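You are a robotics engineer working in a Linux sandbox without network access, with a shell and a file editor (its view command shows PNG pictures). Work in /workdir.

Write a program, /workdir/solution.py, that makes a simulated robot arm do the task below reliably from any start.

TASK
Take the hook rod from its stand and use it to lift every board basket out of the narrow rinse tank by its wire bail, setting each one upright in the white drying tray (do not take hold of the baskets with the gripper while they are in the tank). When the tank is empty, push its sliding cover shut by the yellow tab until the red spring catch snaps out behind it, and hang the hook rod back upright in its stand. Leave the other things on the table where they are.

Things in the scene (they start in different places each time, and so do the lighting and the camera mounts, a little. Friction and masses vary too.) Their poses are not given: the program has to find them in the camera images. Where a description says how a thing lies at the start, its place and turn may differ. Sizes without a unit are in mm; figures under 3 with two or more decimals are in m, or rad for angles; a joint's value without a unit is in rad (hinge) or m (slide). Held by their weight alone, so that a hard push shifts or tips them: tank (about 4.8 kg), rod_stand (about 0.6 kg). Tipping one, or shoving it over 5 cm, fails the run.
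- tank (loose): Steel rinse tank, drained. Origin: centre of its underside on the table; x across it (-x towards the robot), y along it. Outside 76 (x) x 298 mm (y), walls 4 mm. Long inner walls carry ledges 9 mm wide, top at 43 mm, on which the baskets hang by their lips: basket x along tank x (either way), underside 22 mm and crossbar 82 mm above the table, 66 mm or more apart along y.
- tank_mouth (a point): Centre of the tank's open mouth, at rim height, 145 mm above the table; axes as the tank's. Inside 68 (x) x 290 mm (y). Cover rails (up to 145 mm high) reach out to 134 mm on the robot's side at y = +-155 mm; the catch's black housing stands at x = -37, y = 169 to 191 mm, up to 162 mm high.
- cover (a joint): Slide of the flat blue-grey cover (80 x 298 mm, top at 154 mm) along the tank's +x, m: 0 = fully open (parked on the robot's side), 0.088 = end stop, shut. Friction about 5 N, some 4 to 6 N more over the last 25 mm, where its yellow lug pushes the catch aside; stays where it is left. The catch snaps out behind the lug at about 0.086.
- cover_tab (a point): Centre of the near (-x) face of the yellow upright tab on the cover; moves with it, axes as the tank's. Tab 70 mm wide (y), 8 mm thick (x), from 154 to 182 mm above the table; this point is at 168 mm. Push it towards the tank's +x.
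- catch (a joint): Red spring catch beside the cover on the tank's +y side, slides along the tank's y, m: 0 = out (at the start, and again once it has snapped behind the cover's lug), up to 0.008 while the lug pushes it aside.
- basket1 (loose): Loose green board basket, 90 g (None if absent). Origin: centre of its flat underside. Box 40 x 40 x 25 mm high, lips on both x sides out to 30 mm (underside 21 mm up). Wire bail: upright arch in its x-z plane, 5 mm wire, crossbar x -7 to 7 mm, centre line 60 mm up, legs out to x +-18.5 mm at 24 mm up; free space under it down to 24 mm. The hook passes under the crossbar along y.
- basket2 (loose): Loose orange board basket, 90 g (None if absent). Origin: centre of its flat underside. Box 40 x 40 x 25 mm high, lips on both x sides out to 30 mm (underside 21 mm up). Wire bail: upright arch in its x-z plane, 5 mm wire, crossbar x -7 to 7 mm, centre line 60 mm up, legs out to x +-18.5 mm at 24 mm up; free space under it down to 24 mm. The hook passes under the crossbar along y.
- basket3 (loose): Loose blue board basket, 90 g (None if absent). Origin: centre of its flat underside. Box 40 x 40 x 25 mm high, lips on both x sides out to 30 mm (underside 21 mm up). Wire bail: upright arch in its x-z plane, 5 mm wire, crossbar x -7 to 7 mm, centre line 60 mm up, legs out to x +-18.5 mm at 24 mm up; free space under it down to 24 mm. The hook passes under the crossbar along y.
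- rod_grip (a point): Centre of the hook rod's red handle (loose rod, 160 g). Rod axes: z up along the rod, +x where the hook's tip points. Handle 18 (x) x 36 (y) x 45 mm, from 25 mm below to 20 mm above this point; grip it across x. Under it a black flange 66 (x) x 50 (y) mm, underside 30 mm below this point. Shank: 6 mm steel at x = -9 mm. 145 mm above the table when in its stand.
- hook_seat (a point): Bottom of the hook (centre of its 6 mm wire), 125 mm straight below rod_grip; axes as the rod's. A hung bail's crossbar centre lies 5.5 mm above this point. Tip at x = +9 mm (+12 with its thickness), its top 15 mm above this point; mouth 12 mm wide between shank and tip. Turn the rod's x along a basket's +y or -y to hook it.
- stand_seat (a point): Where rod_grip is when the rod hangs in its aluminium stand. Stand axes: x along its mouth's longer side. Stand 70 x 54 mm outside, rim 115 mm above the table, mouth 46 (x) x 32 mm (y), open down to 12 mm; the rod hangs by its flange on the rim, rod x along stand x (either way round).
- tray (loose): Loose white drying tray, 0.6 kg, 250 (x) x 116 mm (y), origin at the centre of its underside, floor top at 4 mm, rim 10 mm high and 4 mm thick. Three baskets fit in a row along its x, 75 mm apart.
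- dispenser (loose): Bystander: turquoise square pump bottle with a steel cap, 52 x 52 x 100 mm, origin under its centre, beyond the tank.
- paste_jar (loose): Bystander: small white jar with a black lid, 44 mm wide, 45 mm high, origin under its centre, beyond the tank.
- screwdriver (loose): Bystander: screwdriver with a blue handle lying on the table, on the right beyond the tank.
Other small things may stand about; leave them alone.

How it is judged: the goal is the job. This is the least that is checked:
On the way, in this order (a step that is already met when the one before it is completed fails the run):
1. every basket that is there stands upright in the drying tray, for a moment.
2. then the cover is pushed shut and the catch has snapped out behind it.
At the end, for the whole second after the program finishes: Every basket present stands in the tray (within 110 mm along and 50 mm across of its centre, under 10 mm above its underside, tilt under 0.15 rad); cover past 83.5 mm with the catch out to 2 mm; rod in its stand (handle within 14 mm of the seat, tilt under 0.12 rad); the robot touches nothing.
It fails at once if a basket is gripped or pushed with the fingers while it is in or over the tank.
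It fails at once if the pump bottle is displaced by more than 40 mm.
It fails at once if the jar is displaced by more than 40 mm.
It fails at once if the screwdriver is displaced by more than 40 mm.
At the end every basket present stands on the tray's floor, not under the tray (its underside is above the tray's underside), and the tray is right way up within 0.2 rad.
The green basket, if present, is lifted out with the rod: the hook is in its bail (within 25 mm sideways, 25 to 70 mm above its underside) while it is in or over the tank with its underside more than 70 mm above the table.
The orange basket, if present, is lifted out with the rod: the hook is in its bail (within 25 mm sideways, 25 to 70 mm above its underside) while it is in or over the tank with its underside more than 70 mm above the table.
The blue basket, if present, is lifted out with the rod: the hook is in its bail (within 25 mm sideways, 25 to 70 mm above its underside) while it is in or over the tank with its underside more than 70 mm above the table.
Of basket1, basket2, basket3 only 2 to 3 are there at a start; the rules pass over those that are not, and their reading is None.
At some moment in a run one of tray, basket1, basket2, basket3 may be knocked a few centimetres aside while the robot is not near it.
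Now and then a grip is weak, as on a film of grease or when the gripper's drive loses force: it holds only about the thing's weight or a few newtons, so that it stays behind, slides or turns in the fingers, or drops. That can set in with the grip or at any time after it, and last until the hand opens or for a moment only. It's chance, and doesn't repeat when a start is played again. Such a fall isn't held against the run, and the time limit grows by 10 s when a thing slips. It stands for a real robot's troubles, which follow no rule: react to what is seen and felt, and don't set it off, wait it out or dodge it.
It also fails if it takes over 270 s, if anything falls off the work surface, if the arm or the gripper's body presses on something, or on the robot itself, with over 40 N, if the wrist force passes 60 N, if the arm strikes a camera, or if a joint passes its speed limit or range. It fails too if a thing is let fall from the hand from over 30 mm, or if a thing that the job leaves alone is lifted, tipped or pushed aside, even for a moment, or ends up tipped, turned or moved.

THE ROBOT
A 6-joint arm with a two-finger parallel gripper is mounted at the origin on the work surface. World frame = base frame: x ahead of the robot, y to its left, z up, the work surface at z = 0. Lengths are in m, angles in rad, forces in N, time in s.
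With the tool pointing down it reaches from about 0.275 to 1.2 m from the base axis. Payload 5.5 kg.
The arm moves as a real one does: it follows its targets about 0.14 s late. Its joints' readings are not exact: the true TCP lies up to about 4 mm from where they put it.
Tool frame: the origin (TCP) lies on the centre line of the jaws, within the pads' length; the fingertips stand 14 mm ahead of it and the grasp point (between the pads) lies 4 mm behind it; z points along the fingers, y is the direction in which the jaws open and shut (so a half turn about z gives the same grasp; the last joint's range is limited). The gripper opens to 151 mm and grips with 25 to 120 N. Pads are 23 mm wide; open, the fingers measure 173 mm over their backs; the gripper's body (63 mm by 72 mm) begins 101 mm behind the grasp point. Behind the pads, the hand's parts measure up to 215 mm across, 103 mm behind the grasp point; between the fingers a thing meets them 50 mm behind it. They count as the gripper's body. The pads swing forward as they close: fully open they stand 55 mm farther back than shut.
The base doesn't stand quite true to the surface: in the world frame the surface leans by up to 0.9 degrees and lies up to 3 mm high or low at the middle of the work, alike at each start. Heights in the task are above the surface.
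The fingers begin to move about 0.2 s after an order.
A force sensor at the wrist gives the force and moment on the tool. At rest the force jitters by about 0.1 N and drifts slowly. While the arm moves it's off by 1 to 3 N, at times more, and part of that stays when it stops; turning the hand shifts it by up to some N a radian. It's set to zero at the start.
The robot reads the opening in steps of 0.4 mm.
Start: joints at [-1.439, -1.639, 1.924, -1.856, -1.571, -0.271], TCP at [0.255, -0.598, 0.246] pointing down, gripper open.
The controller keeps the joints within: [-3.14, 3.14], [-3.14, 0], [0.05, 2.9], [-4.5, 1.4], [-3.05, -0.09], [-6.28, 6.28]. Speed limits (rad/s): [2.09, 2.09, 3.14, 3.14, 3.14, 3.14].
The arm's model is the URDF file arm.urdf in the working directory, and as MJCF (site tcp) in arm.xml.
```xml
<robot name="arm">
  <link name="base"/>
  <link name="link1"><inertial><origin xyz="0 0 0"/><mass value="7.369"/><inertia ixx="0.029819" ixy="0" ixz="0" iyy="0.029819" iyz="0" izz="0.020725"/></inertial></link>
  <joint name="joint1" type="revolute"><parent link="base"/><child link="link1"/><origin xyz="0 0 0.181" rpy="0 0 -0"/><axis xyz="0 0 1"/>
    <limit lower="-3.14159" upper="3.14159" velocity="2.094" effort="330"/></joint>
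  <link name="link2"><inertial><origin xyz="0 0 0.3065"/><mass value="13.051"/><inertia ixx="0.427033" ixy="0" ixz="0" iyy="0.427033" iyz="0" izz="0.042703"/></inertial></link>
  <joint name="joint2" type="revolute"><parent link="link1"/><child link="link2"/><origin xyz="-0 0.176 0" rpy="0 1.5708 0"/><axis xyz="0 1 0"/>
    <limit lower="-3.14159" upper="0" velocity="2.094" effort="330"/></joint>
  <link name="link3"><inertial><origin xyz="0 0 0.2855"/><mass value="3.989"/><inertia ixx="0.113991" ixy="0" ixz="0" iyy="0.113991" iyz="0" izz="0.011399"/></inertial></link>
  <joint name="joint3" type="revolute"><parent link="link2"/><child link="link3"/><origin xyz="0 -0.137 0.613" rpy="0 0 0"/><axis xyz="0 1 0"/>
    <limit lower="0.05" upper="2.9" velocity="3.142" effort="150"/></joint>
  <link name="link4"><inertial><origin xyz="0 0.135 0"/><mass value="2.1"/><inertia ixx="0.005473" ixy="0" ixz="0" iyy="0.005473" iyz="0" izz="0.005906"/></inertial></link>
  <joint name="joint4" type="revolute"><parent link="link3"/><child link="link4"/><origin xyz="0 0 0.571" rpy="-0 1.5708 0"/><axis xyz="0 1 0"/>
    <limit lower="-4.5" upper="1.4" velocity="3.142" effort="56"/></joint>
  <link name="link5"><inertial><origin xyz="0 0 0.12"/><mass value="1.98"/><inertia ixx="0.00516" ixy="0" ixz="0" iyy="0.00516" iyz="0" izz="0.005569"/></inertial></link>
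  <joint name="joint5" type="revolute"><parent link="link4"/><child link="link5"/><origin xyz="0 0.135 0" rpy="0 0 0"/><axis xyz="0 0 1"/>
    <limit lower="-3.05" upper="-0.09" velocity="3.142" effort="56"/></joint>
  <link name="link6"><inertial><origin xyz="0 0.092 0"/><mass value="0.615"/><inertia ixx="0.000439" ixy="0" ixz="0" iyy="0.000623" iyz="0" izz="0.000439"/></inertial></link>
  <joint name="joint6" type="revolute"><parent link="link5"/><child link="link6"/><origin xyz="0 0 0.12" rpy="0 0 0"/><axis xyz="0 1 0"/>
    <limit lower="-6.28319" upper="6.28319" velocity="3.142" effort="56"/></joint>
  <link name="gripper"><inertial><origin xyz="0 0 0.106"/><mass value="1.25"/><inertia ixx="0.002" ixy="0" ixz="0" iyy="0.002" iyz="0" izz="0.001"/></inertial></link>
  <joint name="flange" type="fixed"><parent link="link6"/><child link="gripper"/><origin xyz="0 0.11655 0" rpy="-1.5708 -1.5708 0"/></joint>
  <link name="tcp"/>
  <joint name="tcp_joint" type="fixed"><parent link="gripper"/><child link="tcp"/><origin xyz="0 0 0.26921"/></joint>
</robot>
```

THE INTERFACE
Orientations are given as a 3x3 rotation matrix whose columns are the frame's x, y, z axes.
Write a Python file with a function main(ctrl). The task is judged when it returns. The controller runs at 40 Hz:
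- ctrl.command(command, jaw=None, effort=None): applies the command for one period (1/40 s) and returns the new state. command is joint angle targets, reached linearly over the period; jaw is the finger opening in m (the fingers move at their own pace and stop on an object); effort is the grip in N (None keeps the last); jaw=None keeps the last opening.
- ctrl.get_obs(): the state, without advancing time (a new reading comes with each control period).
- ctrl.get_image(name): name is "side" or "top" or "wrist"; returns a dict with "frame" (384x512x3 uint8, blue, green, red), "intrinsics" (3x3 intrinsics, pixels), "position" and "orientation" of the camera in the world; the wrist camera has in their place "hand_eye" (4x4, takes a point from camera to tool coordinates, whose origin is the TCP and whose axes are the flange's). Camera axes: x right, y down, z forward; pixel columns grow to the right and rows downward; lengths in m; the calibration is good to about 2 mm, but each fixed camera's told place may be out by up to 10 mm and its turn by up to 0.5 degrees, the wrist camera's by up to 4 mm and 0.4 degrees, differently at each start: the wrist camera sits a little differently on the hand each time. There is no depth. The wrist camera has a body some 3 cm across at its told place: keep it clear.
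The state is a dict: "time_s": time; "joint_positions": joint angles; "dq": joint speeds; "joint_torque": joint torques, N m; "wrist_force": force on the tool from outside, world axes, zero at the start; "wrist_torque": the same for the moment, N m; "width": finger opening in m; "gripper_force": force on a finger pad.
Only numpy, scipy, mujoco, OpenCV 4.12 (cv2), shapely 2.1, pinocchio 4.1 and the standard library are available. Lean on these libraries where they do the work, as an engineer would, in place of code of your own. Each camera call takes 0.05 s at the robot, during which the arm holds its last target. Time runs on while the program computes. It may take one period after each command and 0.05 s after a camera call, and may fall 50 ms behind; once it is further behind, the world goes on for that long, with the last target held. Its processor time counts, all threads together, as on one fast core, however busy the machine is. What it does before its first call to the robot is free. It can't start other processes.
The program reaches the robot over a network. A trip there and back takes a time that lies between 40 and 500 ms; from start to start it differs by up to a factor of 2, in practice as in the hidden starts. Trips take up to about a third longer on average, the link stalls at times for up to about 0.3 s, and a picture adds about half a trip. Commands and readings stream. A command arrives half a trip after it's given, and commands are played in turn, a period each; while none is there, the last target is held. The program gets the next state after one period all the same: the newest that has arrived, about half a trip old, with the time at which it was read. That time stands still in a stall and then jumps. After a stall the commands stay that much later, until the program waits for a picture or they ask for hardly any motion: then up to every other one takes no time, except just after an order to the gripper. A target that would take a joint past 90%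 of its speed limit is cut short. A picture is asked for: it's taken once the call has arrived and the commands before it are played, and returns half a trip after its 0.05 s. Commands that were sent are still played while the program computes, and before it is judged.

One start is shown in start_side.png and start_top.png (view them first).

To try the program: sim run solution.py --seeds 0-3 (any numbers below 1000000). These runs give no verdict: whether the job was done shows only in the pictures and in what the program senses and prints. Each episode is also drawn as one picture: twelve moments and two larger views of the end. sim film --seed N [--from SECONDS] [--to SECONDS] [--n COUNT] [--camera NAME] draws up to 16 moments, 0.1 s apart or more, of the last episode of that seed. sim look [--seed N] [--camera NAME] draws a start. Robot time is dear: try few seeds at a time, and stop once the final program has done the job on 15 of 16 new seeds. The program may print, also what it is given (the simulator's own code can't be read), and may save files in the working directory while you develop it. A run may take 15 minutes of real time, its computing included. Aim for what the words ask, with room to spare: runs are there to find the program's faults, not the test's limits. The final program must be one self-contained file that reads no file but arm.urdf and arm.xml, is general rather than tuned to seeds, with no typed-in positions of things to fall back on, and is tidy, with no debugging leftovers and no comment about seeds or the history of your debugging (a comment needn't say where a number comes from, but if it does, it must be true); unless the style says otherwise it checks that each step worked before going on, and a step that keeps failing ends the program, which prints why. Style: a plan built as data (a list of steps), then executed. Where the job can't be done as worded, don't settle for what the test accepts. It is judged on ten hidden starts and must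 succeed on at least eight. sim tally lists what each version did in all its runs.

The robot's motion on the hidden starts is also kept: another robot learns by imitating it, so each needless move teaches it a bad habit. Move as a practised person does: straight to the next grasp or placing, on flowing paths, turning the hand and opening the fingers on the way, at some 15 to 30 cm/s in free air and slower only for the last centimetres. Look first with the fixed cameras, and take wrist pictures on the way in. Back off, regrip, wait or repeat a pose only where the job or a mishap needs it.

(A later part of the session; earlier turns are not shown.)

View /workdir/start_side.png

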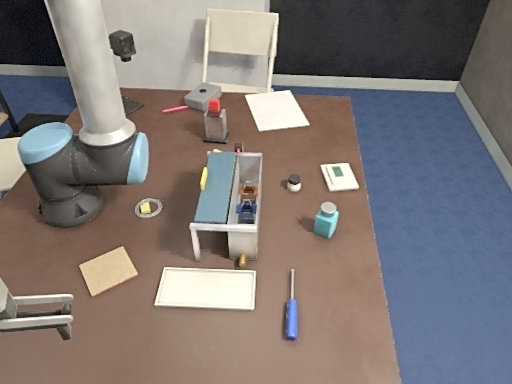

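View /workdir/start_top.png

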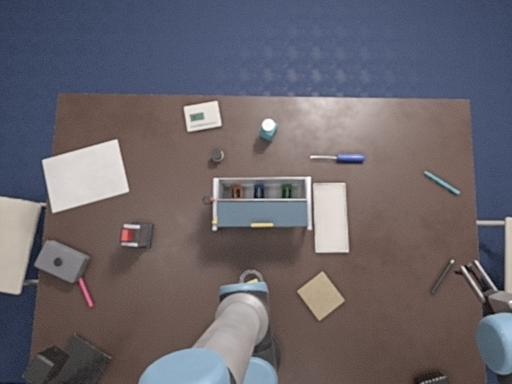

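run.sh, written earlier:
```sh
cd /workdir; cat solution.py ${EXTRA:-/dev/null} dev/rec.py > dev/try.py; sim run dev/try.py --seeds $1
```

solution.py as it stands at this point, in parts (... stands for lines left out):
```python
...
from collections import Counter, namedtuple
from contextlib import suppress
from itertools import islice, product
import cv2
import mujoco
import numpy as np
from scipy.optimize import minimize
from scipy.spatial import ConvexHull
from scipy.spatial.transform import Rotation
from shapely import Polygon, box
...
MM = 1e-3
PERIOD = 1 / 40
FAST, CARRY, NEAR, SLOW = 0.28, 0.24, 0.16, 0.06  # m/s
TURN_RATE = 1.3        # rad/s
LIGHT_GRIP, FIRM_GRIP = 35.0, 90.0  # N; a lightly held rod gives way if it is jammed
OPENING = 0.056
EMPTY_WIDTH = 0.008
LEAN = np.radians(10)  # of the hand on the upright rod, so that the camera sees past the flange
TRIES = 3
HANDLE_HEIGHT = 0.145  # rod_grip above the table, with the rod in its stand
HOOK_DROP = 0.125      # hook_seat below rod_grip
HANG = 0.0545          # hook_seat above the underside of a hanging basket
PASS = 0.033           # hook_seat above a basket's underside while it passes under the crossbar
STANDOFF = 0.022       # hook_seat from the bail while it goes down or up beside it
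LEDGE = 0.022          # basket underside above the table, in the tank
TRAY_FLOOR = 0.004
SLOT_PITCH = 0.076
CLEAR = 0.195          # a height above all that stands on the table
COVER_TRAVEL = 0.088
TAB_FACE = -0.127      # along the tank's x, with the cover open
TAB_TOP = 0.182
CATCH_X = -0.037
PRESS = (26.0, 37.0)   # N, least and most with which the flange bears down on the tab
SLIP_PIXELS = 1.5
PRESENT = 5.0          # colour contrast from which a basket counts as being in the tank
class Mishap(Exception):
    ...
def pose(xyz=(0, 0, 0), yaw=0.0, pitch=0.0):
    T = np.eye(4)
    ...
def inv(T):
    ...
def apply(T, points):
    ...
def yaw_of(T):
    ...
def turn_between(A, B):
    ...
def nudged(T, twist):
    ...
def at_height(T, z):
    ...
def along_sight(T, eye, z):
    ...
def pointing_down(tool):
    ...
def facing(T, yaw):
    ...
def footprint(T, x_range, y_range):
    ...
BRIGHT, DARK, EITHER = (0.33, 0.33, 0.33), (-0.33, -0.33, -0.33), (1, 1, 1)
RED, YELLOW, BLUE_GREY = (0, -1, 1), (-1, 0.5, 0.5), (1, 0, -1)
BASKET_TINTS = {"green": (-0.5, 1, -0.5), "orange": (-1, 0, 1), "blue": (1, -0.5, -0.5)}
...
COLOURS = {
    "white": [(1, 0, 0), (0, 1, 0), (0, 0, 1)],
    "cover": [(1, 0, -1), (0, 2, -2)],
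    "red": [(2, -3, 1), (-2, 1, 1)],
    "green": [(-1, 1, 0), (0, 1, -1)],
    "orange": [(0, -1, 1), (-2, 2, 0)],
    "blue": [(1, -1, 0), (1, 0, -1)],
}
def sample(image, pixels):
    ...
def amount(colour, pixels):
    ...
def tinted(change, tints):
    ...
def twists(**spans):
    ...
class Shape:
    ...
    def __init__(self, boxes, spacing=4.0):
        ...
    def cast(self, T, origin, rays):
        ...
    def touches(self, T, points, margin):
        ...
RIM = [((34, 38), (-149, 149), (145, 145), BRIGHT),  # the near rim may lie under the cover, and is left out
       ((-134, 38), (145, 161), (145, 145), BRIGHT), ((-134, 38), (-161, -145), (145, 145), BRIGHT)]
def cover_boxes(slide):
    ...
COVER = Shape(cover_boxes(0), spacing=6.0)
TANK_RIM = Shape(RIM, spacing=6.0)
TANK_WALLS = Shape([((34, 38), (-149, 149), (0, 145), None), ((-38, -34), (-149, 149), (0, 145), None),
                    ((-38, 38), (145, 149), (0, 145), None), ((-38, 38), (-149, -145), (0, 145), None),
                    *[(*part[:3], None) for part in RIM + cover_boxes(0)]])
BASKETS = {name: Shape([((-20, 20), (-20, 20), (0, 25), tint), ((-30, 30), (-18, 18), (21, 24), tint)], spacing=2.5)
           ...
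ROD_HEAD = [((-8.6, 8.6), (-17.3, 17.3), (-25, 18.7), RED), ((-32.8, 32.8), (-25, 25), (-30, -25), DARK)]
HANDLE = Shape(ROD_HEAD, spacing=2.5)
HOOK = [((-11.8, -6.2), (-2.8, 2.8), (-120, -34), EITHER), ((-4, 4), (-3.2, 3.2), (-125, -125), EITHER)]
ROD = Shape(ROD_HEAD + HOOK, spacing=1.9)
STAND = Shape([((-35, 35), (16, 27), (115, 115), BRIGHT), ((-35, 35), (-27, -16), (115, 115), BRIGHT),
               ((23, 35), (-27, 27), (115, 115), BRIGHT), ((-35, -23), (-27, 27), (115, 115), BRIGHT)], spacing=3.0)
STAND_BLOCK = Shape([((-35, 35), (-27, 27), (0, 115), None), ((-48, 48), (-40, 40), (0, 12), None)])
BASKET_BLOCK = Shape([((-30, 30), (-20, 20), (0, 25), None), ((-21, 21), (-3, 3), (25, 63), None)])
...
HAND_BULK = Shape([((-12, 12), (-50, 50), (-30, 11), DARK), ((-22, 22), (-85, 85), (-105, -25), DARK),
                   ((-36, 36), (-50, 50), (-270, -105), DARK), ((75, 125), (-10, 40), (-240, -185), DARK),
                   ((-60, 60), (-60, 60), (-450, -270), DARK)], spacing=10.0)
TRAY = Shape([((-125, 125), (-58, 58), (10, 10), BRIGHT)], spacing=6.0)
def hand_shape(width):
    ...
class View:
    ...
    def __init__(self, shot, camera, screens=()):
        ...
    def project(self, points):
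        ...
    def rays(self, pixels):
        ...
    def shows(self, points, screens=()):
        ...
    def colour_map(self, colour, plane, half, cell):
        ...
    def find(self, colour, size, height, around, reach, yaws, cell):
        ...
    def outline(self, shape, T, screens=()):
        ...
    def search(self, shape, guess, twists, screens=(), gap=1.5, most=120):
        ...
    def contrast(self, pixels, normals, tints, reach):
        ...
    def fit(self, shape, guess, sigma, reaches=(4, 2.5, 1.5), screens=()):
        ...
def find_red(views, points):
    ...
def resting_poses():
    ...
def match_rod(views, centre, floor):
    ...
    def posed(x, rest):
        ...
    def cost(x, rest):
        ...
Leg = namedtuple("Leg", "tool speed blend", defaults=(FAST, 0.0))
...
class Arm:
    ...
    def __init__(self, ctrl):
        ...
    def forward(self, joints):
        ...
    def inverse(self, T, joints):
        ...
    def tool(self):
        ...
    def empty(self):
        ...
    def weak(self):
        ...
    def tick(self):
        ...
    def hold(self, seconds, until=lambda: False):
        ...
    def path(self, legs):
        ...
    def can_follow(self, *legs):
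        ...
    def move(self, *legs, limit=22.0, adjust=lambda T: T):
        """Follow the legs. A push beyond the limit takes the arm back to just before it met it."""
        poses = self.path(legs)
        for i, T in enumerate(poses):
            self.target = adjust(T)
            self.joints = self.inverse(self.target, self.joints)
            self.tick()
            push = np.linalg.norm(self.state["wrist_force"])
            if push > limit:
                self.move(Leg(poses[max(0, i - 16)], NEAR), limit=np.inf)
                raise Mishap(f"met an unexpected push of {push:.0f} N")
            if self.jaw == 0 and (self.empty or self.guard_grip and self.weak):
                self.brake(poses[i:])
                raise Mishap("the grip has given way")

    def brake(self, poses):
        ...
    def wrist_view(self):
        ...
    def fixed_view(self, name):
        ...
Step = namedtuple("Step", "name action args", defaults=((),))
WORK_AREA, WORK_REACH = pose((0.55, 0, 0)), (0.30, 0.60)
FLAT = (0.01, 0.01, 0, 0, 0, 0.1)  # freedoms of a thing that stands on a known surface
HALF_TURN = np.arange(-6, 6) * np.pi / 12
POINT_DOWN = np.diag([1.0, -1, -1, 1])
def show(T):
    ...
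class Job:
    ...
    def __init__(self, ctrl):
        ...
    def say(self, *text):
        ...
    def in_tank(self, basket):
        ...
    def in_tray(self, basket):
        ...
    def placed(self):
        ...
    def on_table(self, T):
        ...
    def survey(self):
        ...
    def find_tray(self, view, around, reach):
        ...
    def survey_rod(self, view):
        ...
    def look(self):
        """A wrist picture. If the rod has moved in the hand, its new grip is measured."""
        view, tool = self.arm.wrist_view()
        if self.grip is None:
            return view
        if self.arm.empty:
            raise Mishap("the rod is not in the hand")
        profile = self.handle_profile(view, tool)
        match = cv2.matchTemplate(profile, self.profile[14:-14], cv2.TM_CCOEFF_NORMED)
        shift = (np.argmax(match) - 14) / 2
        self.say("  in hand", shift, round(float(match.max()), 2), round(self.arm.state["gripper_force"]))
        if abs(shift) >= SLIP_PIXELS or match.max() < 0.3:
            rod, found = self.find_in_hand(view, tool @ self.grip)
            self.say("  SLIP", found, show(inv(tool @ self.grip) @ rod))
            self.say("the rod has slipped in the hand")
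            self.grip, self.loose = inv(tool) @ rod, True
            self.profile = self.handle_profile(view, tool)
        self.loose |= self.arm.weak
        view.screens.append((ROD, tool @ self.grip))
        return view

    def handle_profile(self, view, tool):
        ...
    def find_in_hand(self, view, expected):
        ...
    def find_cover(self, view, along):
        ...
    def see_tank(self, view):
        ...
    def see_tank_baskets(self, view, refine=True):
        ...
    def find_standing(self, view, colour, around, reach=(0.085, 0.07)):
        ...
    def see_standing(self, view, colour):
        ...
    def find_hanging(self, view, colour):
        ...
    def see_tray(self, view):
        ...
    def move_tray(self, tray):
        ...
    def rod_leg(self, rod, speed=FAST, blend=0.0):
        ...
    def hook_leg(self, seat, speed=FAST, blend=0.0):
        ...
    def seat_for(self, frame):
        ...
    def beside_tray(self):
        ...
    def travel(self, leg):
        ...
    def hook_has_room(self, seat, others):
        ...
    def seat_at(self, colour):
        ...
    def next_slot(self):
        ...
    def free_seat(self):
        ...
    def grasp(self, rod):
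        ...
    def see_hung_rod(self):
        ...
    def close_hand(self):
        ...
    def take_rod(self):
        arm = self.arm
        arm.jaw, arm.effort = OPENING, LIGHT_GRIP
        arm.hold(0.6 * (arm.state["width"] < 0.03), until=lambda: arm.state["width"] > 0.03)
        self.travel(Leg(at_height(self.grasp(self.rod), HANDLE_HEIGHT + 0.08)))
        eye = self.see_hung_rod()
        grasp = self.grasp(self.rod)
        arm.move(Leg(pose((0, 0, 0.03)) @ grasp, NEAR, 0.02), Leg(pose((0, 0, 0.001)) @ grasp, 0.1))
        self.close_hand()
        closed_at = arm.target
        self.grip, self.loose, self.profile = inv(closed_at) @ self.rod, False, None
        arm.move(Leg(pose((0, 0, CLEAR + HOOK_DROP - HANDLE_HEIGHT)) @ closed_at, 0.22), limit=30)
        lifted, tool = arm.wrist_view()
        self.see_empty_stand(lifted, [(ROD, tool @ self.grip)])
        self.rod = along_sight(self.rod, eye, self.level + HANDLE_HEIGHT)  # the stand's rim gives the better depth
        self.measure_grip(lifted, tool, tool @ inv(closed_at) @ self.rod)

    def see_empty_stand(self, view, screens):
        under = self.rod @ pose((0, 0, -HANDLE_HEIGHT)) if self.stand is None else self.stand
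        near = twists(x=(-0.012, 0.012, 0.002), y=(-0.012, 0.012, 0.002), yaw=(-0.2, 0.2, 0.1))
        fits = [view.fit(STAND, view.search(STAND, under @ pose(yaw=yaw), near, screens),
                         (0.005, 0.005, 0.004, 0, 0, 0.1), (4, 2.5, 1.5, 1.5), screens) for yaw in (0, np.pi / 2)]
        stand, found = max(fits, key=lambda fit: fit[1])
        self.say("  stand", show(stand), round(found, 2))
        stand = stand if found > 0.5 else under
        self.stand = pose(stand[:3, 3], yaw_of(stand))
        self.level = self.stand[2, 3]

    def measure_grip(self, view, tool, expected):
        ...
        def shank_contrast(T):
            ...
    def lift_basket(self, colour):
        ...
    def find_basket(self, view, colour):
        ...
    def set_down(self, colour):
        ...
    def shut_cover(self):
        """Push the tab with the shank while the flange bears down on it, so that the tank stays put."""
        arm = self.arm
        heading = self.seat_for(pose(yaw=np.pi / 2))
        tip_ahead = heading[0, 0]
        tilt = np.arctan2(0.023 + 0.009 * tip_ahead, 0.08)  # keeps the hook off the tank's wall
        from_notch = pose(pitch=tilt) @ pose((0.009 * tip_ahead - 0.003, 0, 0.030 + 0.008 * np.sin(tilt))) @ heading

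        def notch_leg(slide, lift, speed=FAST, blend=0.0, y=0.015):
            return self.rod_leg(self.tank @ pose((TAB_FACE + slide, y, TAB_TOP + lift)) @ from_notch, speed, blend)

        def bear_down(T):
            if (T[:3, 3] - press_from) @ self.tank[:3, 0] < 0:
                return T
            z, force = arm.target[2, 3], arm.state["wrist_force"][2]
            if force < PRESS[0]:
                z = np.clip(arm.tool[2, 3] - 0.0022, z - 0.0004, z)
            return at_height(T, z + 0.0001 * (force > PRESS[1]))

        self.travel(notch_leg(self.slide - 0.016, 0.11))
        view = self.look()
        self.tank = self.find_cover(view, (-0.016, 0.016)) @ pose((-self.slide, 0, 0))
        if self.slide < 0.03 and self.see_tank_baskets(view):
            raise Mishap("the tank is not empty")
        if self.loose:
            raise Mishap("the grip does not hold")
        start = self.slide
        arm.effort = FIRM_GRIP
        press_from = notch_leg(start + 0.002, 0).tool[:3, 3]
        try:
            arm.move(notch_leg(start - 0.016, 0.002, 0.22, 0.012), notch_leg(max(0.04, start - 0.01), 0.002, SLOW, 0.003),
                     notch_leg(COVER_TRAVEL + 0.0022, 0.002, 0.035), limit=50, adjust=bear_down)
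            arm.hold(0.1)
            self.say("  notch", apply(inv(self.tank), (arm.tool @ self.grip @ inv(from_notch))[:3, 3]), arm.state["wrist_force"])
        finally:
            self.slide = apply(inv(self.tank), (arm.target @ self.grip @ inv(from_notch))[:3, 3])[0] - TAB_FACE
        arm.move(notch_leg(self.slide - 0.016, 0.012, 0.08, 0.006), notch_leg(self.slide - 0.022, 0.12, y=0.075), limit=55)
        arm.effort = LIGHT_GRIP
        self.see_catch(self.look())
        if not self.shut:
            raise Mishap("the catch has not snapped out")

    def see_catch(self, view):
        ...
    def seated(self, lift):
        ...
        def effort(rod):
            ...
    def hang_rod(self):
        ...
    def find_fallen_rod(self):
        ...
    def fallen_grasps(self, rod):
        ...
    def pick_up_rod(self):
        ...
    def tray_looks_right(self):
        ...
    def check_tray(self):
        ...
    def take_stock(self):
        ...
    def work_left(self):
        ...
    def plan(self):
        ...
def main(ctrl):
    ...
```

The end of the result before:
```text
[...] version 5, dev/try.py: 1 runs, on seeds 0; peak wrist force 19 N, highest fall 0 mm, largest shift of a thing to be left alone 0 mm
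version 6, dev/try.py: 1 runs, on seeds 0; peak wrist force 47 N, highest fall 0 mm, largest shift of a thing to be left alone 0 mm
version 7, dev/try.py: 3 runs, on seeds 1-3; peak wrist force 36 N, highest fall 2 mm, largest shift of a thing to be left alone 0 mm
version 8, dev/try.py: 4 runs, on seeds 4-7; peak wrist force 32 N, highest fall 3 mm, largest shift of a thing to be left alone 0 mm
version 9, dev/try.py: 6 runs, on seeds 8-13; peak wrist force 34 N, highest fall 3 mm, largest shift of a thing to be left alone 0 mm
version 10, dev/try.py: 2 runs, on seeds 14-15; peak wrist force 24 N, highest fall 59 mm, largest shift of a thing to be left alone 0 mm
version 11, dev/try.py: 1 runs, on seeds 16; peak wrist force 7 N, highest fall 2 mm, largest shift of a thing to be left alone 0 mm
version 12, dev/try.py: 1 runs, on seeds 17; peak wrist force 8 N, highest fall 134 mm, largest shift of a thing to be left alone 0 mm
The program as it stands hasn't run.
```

```bash
cd /workdir && sed -n 790,845p solution.py; echo ......; sed -n '/^        rod, found = max((view.fit(ROD, rod @/,$p' solution.py
```

```text
        side = np.sign(apply(inv(self.tray), self.tank[:3, 3])[1])
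        return self.hook_leg(at_height(self.seat_for(self.tray @ pose((-0.01, 0.065 * side, 0))), CLEAR + 0.02))

    def travel(self, leg):
        """Go to a pose up in the clear; first straight up, if a mishap has left the hand low."""
        lowest = self.arm.target[2, 3] - 0.015
        if self.grip is not None:
            lowest = apply(self.arm.target @ self.grip, (0, 0, -HOOK_DROP))[2] - HANG * bool(self.carried)
        rise = [Leg(pose((0, 0, CLEAR - lowest)) @ self.arm.target, NEAR, 0.01)] if lowest < CLEAR - 0.015 else []
        self.arm.move(*rise, leg)

    def hook_has_room(self, seat, others):
        """Whether the hook can stand beside the bail at this seat, and its flange beside the tank."""
        hook = footprint(seat, (-STANDOFF - 0.015, 0), (-0.008, 0.008))
        if any(hook.intersects(footprint(other, (-0.021, 0.021), (-0.003, 0.003))) for other in others):
            return False
        if self.in_tank(seat):
            return footprint(self.tank, (-0.034, 0.034), (-0.147, 0.147)).contains(hook)
        flange = footprint(seat, (-STANDOFF - 0.04, 0.04), (-0.032, 0.032))
        return not flange.intersects(footprint(self.tank, (-0.134, 0.04), (-0.161, 0.195)))

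    def seat_at(self, colour):
        """Where the hook takes a basket, from a side on which it has room."""
        basket = self.baskets[colour]
        frame = facing(pose(apply(basket, (0, 0, 0.06)) - (0, 0, 0.06), yaw_of(basket)), 0.0)  # upright under its crossbar
        others = [T for c, T in self.baskets.items() if c != colour]
        seats = [self.seat_for(frame), self.seat_for(frame @ pose(yaw=np.pi))]
        return next((seat for seat in seats if self.hook_has_room(seat, others)), seats[0])

    def next_slot(self):
        """Along the tray's x, where the next basket belongs: the row is filled from the far end."""
        return ((len(self.baskets) - 1) / 2 - len(self.placed())) * SLOT_PITCH

    def free_seat(self):
        """Where the hook sets down the next basket: in its slot, or as near to that as there is room."""
        others = [T for c, T in self.baskets.items() if c != self.carried]
        taken = [footprint(T, (-0.03, 0.03), (-0.02, 0.02)) for T in others]
        slot = self.next_slot()
        places = product(np.arange(-0.096, 0.097, 0.002), np.arange(-0.024, 0.025, 0.008), (0, np.pi / 2, -np.pi / 2))
        for x, y, yaw in sorted(places, key=lambda p: np.hypot(p[0] - slot, p[1]) + 0.1 * abs(p[2])):
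            frame = self.tray @ pose((x, y, TRAY_FLOOR), yaw)
            outline = footprint(frame, (-0.03, 0.03), (-0.02, 0.02))
            if all(outline.distance(other) > 0.004 for other in taken) and self.hook_has_room(self.seat_for(frame), others):
                return self.seat_for(frame)
        raise Mishap("there is no room left in the tray")

    # ---- steps

    def grasp(self, rod):
        """The tool pose that grips a hanging rod; of the two, that which leans less towards the base."""
        heading = yaw_of(self.arm.target) if self.loose and abs(rod[0, 0]) > 0.5 else 0.0
        return facing(pose(rod[:3, 3], yaw_of(rod) + np.pi / 2), heading) @ pose(pitch=LEAN) @ POINT_DOWN

    def see_hung_rod(self):
        """Measure the rod in its stand from just above; returns where it was seen from."""
        view = self.look()
......
        rod, found = max((view.fit(ROD, rod @ pose(yaw=yaw), (0.003, 0.003, 0.003, 0.02, 0.02, 0.02), (6, 4, 2.5, 1.5))
                          for rod in match_rod([view, *views[:2]], centre, floor) for yaw in (0, np.pi)),
                         key=lambda fit: fit[1])
        self.say("  fallen", show(rod), found)
        if found < 0.5:
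            raise Mishap("cannot make out how the rod lies")
        return rod

    def fallen_grasps(self, rod):
        """Tool poses that take a lying rod by its handle and keep clear of all else, best first."""
        obstacles = [(TANK_WALLS, self.tank), (Shape(cover_boxes(self.slide)), self.tank), (STAND_BLOCK, self.stand),
                     *[(BASKET_BLOCK, T) for T in self.baskets.values()]]
        grasps = []
        for yaw, pitch, back in product(np.arange(4) * np.pi / 2, np.radians(range(0, 106, 7)), (0, 0.004, 0.008)):
            tool = rod @ pose((0, 0, 0.002), yaw, pitch) @ pose((0, 0, back)) @ POINT_DOWN
            tilt = np.arccos(-tool[2, 2])
            if tilt > 0.75 or np.linalg.norm(apply(tool, (0, 0, -0.39))[:2]) < 0.36:
                continue
            points = apply(tool, HAND_BULK.points)
            floor = self.level + (0.007 if self.in_tray(rod) else 0.003)
            swept = np.vstack([points + (0, 0, z) for z in np.arange(0, 0.2, 0.03)])
            if points[:, 2].min() > floor and not any(shape.touches(T, swept, 0.006) for shape, T in obstacles):
                grasps.append((pitch + 0.3 * tilt + 25 * back + 0.3 * abs(np.cos(yaw)), tool))
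        return [tool for _, tool in sorted(grasps, key=lambda grasp: grasp[0])]

    def pick_up_rod(self):
        """Take a fallen rod however it lies, and bring it upright over its stand."""
        arm = self.arm
        arm.jaw, arm.effort = 0.072, LIGHT_GRIP
        rod = self.find_fallen_rod()
        if rod is None:
            self.rod, self.fallen_near = self.stand @ pose((0, 0, HANDLE_HEIGHT)), None
            return
        for tool in self.fallen_grasps(rod):
            above = at_height(tool, max(0.25, tool[2, 3] + 0.07))
            reach = [Leg(pointing_down(above), FAST, 0.03), Leg(above), Leg(pose((0, 0, 0.02)) @ tool, NEAR, 0.012), Leg(tool, 0.03)]
            if arm.can_follow(*reach):
                break
        else:
            raise Mishap("the hand cannot get at the rod where it lies")
        arm.move(*reach, limit=14)
        self.close_hand()
        jaw = np.argmax(np.abs(tool[:3, 1] @ rod[:3, :2]))
        squared = Rotation.align_vectors([0, np.sign(tool[:3, 1] @ rod[:3, jaw]), 0], tool[:3, :3].T @ rod[:3, jaw])[0]
        self.grip, self.loose, self.fallen_near = inv(tool) @ rod, True, None
        self.grip[:3, :3] = squared.as_matrix() @ self.grip[:3, :3]
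        high = at_height(tool, 0.34)
        arm.move(Leg(high, NEAR), limit=25)
        view, tool = arm.wrist_view()
        rod = view.search(HANDLE, tool @ self.grip, twists(**{"xy"[jaw]: (-0.01, 0.01, 0.001)}))
        rod, found = max((view.fit(ROD, rod @ pose(yaw=yaw), (0.001, 0.001, 0.002, 0.01, 0.01, 0.01), (5, 3, 2, 1.5))
                          for yaw in (0, np.pi)), key=lambda fit: fit[1])
        self.say("  picked", show(inv(tool @ self.grip) @ rod), found)
        if found > 0.5:
            self.grip = inv(tool) @ rod
        self.profile = self.handle_profile(view, tool)
        over_stand = self.rod_leg(self.seated(CLEAR + HOOK_DROP - HANDLE_HEIGHT)).tool
        carry = [Leg(pointing_down(high)), Leg(at_height(pointing_down(over_stand), 0.34), FAST, 0.05), Leg(over_stand)]
        if not arm.can_follow(*carry):
            raise Mishap("the arm cannot bring the rod upright over its stand")
        arm.move(*carry)

    def tray_looks_right(self):
        """From the top camera, once: whether every basket is still in the tray."""
        if self.tray_doubt is None:
            view, known = self.arm.fixed_view("top"), self.tray
            tray, _ = self.find_tray(view, self.on_table(known), (0.12, 0.12))
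            seen = [next(view.find(colour, (0.058, 0.04), 0.025, tray @ inv(known) @ basket, (0.085, 0.07), [0], 0.002))
                    for colour, basket in self.baskets.items()]
            self.say("  top", show(tray), [(show(inv(tray) @ b)[:2], round(c)) for b, c in seen])
            self.tray_doubt = not all(contrast > 6 and self.in_tray(known @ inv(tray) @ basket) for basket, contrast in seen)
        return not self.tray_doubt

    def check_tray(self):
        """Take a close look at the tray and its baskets."""
        self.travel(self.beside_tray())
        view = self.look()
        seen = self.see_tray(view)
        self.tray_doubt = False
        for colour in set(self.baskets) - set(seen):
            self.find_basket(view, colour)
        if self.tray_doubt:
            raise Mishap("a basket stands nowhere that the cameras show; it may lie on its side")

    def take_stock(self):
        """After a mishap: is the rod still in the hand, and how does it sit there?"""
        arm = self.arm
        if self.grip is None:
            return
        arm.hold(0.4 * arm.weak, until=lambda: arm.empty or not arm.weak)
        arm.guard_grip = not arm.weak
        if self.profile is None and not arm.empty:  # it gave way while still in the stand
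            arm.move(Leg(pose((0, 0, 0.008)) @ self.rod @ inv(self.grip), NEAR), limit=35)
        elif not arm.empty:
            self.look()
            return
        place = (arm.tool @ self.grip)[:3, 3]
        if np.linalg.norm(place[:2] - self.rod[:2, 3]) > 0.02:
            self.fallen_near = place
        self.grip = self.carried = None
        arm.jaw = OPENING
        arm.hold(0.8)

    def work_left(self):
        return not self.shut or len(self.placed()) < len(self.baskets) or bool(self.tray_doubt)

    def plan(self):
        """The steps that are left, as far as they follow from what is known now."""
        if self.tank is None:
            return [Step("survey the table", self.survey)]
        if self.fallen_near is not None:
            return [Step("pick up the fallen rod", self.pick_up_rod)]
        steps = []
        if self.carried:
            steps.append(Step(f"set down the {self.carried} basket", self.set_down, (self.carried,)))
        if self.grip is not None and self.loose:
            return steps + [Step("hang up the rod for a new grip", self.hang_rod)]
        if self.grip is None:
            steps.append(Step("take the rod", self.take_rod))
        if self.tray_doubt:
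            return steps + [Step("check the tray", self.check_tray)]
        start = self.rod if self.grip is None else self.arm.target
        waiting = [c for c in self.baskets if c != self.carried and c not in self.placed()]
        for colour in sorted(waiting, key=lambda c: np.linalg.norm((self.baskets[c] - start)[:2, 3])):
            steps += [Step(f"lift the {colour} basket", self.lift_basket, (colour,)),
                      Step(f"set down the {colour} basket", self.set_down, (colour,))]
        if not self.shut:
            steps.append(Step("shut the cover", self.shut_cover))
        return steps + [Step("hang up the rod", self.hang_rod)]


def main(ctrl):
    job, failures = Job(ctrl), Counter()
    while not job.done:
        try:
            for step in job.plan():
                job.say(step.name)
                step.action(*step.args)
        except Mishap as why:
            failures[step.name] += 1
            job.say(f"failed to {step.name}: {why}")
            if failures[step.name] >= TRIES:
                job.say(f"giving up after {TRIES} tries")
                return
            with suppress(Mishap):  # the next step meets it again and counts it
                job.take_stock()
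    job.say("done")
```

```bash
cd /workdir && cp solution.py dev/before_review.py && python - <<'E'
s=open('solution.py').read()
def rep(a,b):
    global s
    assert s.count(a)==1,(s.count(a),a)
    s=s.replace(a,b)
rep('''        poses = self.path(legs)
        for i, T in enumerate(poses):
''','''        poses = self.path(legs)
        limit = max(limit, min(55.0, np.linalg.norm(self.state["wrist_force"]) + 8))  # it may start under load
        for i, T in enumerate(poses):
''')
rep("match.max() < 0.3","match.max() < 0.2")
rep('''            self.slide = apply(inv(self.tank), (arm.target @ self.grip @ inv(from_notch))[:3, 3])[0] - TAB_FACE
''','''            notch = inv(self.tank) @ arm.target @ self.grip @ inv(from_notch)
            self.slide = max(start, notch[0, 3] - TAB_FACE)
''')
rep('''        """The tool pose that grips a hanging rod; of the two, that which leans less towards the base."""''',
'''        """The tool pose that grips a hanging rod: camera ahead, or for a new grip as the hand stands."""''')
rep('''        self.grip, self.loose, self.profile = inv(closed_at) @ self.rod, False, None
''','''        self.grip, self.loose, self.profile = inv(closed_at) @ self.rod, False, None
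        if self.stand is None:
            self.stand = self.rod @ pose((0, 0, -HANDLE_HEIGHT))
''')
rep('''        under = self.rod @ pose((0, 0, -HANDLE_HEIGHT)) if self.stand is None else self.stand
''','''        """Measure the stand, either way round under the rod; its foot gives the table's height."""
''')
rep("view.search(STAND, under @ pose(yaw=yaw), near, screens)","view.search(STAND, self.stand @ pose(yaw=yaw), near, screens)")
rep('''        stand = stand if found > 0.5 else under
        self.stand = pose(stand[:3, 3], yaw_of(stand))
''','''        if found > 0.5:
            self.stand = pose(stand[:3, 3], yaw_of(stand))
''')
rep('''"""Measure the stand, either way round under the rod; its foot gives the table's height."""''','''"""Measure the stand, which may be turned either way under the rod, and with it the table's height."""''')
open('solution.py','w').write(s)
E
EXTRA=dev/x3.py bash dev/run.sh 18 > dev/log18.txt 2>&1; cat dev/log18.txt
```

```text
seed 18: ran (63.98 s, 0.98 s of it while the program computed)
  peaks (forces smoothed over 0.04 s; joint_speed as a share of its limit): {'wrist_N': 38.56, 'joint_speed': 0.52}
  printed:
       0.0 s  survey the table
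       0.0 s      green 12.8
       0.0 s      orange 15.9
       0.0 s  tank [644.9, -24.4, 0.0, 0.0, 0.0, -7.2] 0.94 0.01200000000000001 tray [528.2, 345.3, 0.0, 0.0, -0.0, 5.2] 1.0 rod [484.7, -393.2, 145.0, -0.0, 0.0, -73.7] 0.9327731092436975
       0.0 s  take the rod
       2.2 s    rod [482.9, -398.4, 152.0, -0.0, 0.0, -74.1] 0.77
       5.5 s    stand [483.7, -398.0, 3.6, 0.0, -0.0, 16.2] 0.98
       5.5 s    grip [-3.0, -0.4, 0.0, -0.0, 0.0, -0.9] 0.93
       5.5 s    shank 14.686765 7.1762824
       5.5 s  lift the orange basket
       8.4 s    in hand 0.0 0.72 36
       8.4 s    cover [655.4, -28.9, 4.4, 0.0, -0.0, -6.7] 0.89
       8.4 s    tank [647.1, -29.0, 4.7, 0.1, 0.0, -7.1] 0.94 8.2
       8.4 s      green 14.8
       8.4 s      green [-1.0, 58.7, 22.0, 0.0, -0.0, -0.6] 0.72
       8.4 s      orange 12.6
       8.4 s      orange [-0.5, -87.4, 22.0, -0.0, -0.0, 0.2] 1.0
      14.0 s  set down the orange basket
      14.3 s    in hand 0.0 0.67 36
      14.3 s      orange hanging [-1.3, 2.8, 0.4, 1.6, 1.6, 0.0] 24.2 0.88
      14.3 s    tray [526.1, 342.8, 3.9, 0.0, -0.0, 5.3] 1.0
      18.2 s    in hand 0.5 0.75 36
      18.2 s    tray [518.8, 341.4, 3.9, 0.0, -0.0, 5.0] 0.83
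      18.2 s      orange hanging [6.0, -16.0, 0.0, -15.3, -0.8, -5.7] 2.0 0.0
      18.2 s      orange standing [43.6, 46.7, 1.6, 4.4, 3.0, 0.0] 21.0 0.94
      18.2 s  failed to set down the orange basket: the orange basket does not stand where it was put
      18.6 s    in hand 0.5 0.73 36
      18.6 s  lift the orange basket
      19.8 s    in hand 0.0 0.73 36
      19.8 s      orange standing [42.1, 46.5, 3.3, 10.1, 4.0, -0.7] 23.9 0.96
      24.1 s  set down the orange basket
      24.4 s    in hand 0.5 0.7 36
      24.4 s      orange hanging [-0.4, -2.6, 0.1, -3.5, 0.5, 0.2] 24.7 0.99
      24.4 s    tray [526.0, 342.0, 3.9, 0.0, 0.0, 5.3] 1.0
      28.3 s    in hand 0.5 0.72 36
      28.3 s    tray [522.8, 342.1, 4.2, 0.0, -0.0, 5.1] 0.99
      28.3 s      orange standing [41.1, 1.3, 4.8, -2.1, -1.2, -178.6] 26.4 0.97
      28.3 s  lift the green basket
      30.2 s    in hand 0.0 0.74 36
      30.2 s    cover [655.2, -31.1, 3.9, -0.0, 0.0, -7.0] 0.86
      30.2 s    tank [646.7, -30.1, 4.1, 0.0, 0.0, -7.2] 0.97 9.1
      30.2 s      green 15.1
      30.2 s      green [-1.2, 57.6, 22.0, -0.0, -0.0, -1.3] 0.61
      35.2 s  set down the green basket
      35.6 s    in hand 0.5 0.76 36
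      35.6 s      green hanging [0.1, 1.5, -0.6, 0.6, 1.3, 5.7] 25.7 0.93
      35.6 s    tray [525.7, 343.5, 4.1, 0.0, 0.0, 5.3] 0.91
      35.6 s      orange standing [37.5, 0.7, 5.2, -1.9, -1.9, -178.6] 26.5 0.99
      39.9 s    in hand 0.5 0.73 36
      39.9 s    tray [523.4, 342.2, 4.2, 0.0, 0.0, 5.1] 1.0
      39.9 s      orange standing [40.8, 1.1, 5.9, -2.3, -2.1, -178.6] 26.9 0.98
      39.9 s      green hanging [6.0, -18.0, 0.0, -17.1, 1.7, 11.3] 0.0 0.0
      39.9 s      green standing [-36.5, 97.4, 2.1, 0.7, 1.2, 34.0] 30.7 0.91
      39.9 s  failed to set down the green basket: the green basket does not stand where it was put
      40.2 s    in hand 0.5 0.74 36
      40.2 s  lift the green basket
      41.5 s    in hand 0.0 0.64 36
      41.5 s      green standing [-35.1, 96.6, 2.2, -1.2, -0.8, 33.8] 30.8 0.94
      45.8 s  set down the green basket
      46.1 s    in hand 0.5 0.73 36
      46.1 s      green hanging [0.0, 1.1, -0.1, -0.0, -0.6, -4.6] 27.5 0.98
      46.1 s    tray [526.3, 341.6, 4.0, 0.0, 0.0, 5.0] 0.92
      46.1 s      orange standing [36.9, 0.9, 5.6, -2.0, -3.8, -178.9] 26.1 0.99
      50.1 s    in hand 0.5 0.73 36
      50.1 s    tray [523.2, 342.2, 4.2, 0.0, -0.0, 5.2] 1.0
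      50.1 s      green standing [-35.9, -0.3, 4.3, -0.4, -0.6, 175.2] 27.8 0.97
      50.1 s      orange standing [40.6, 1.2, 5.9, -2.6, -3.2, -178.4] 26.9 0.99
      50.1 s  shut the cover
      52.0 s    in hand 0.0 0.66 36
      52.0 s    cover [658.6, -30.6, 2.9, 0.0, 0.0, -7.3] 0.95
      55.2 s    notch [-0.03793633  0.01483386  0.18143744] [-14.15655081   3.74132466  35.12686298]
      56.8 s    in hand 0.0 0.54 96
      56.8 s    cover [737.4, -40.0, 3.6, -0.0, 0.0, -7.5] 0.96
      56.8 s    catch [650.7, -28.5, 3.6, -0.0, 0.0, -7.5] 0.0875 0.155 65.39844
      56.8 s  hang up the rod
      59.2 s    in hand -0.5 0.6 95
      59.2 s    stand [486.6, -400.1, 3.0, 0.0, 0.0, 16.5] 0.99
      59.2 s    top [527.9, 344.2, 3.6, 0.0, -0.0, 5.1] [([-36.2, -4.3], 24), ([32.7, -3.0], 20)]
      62.5 s    rod [486.3, -399.6, 149.3, -0.0, -0.0, -162.9] 0.99
      62.5 s    hung [0.1, -0.6, 1.2, 0.0, 0.0, 0.6]
      62.5 s  done
    saved 445473
seed 18 drawn, picture: /workdir/pics/film_25_18.png
1 run
```

View /workdir/pics/film_25_18.png

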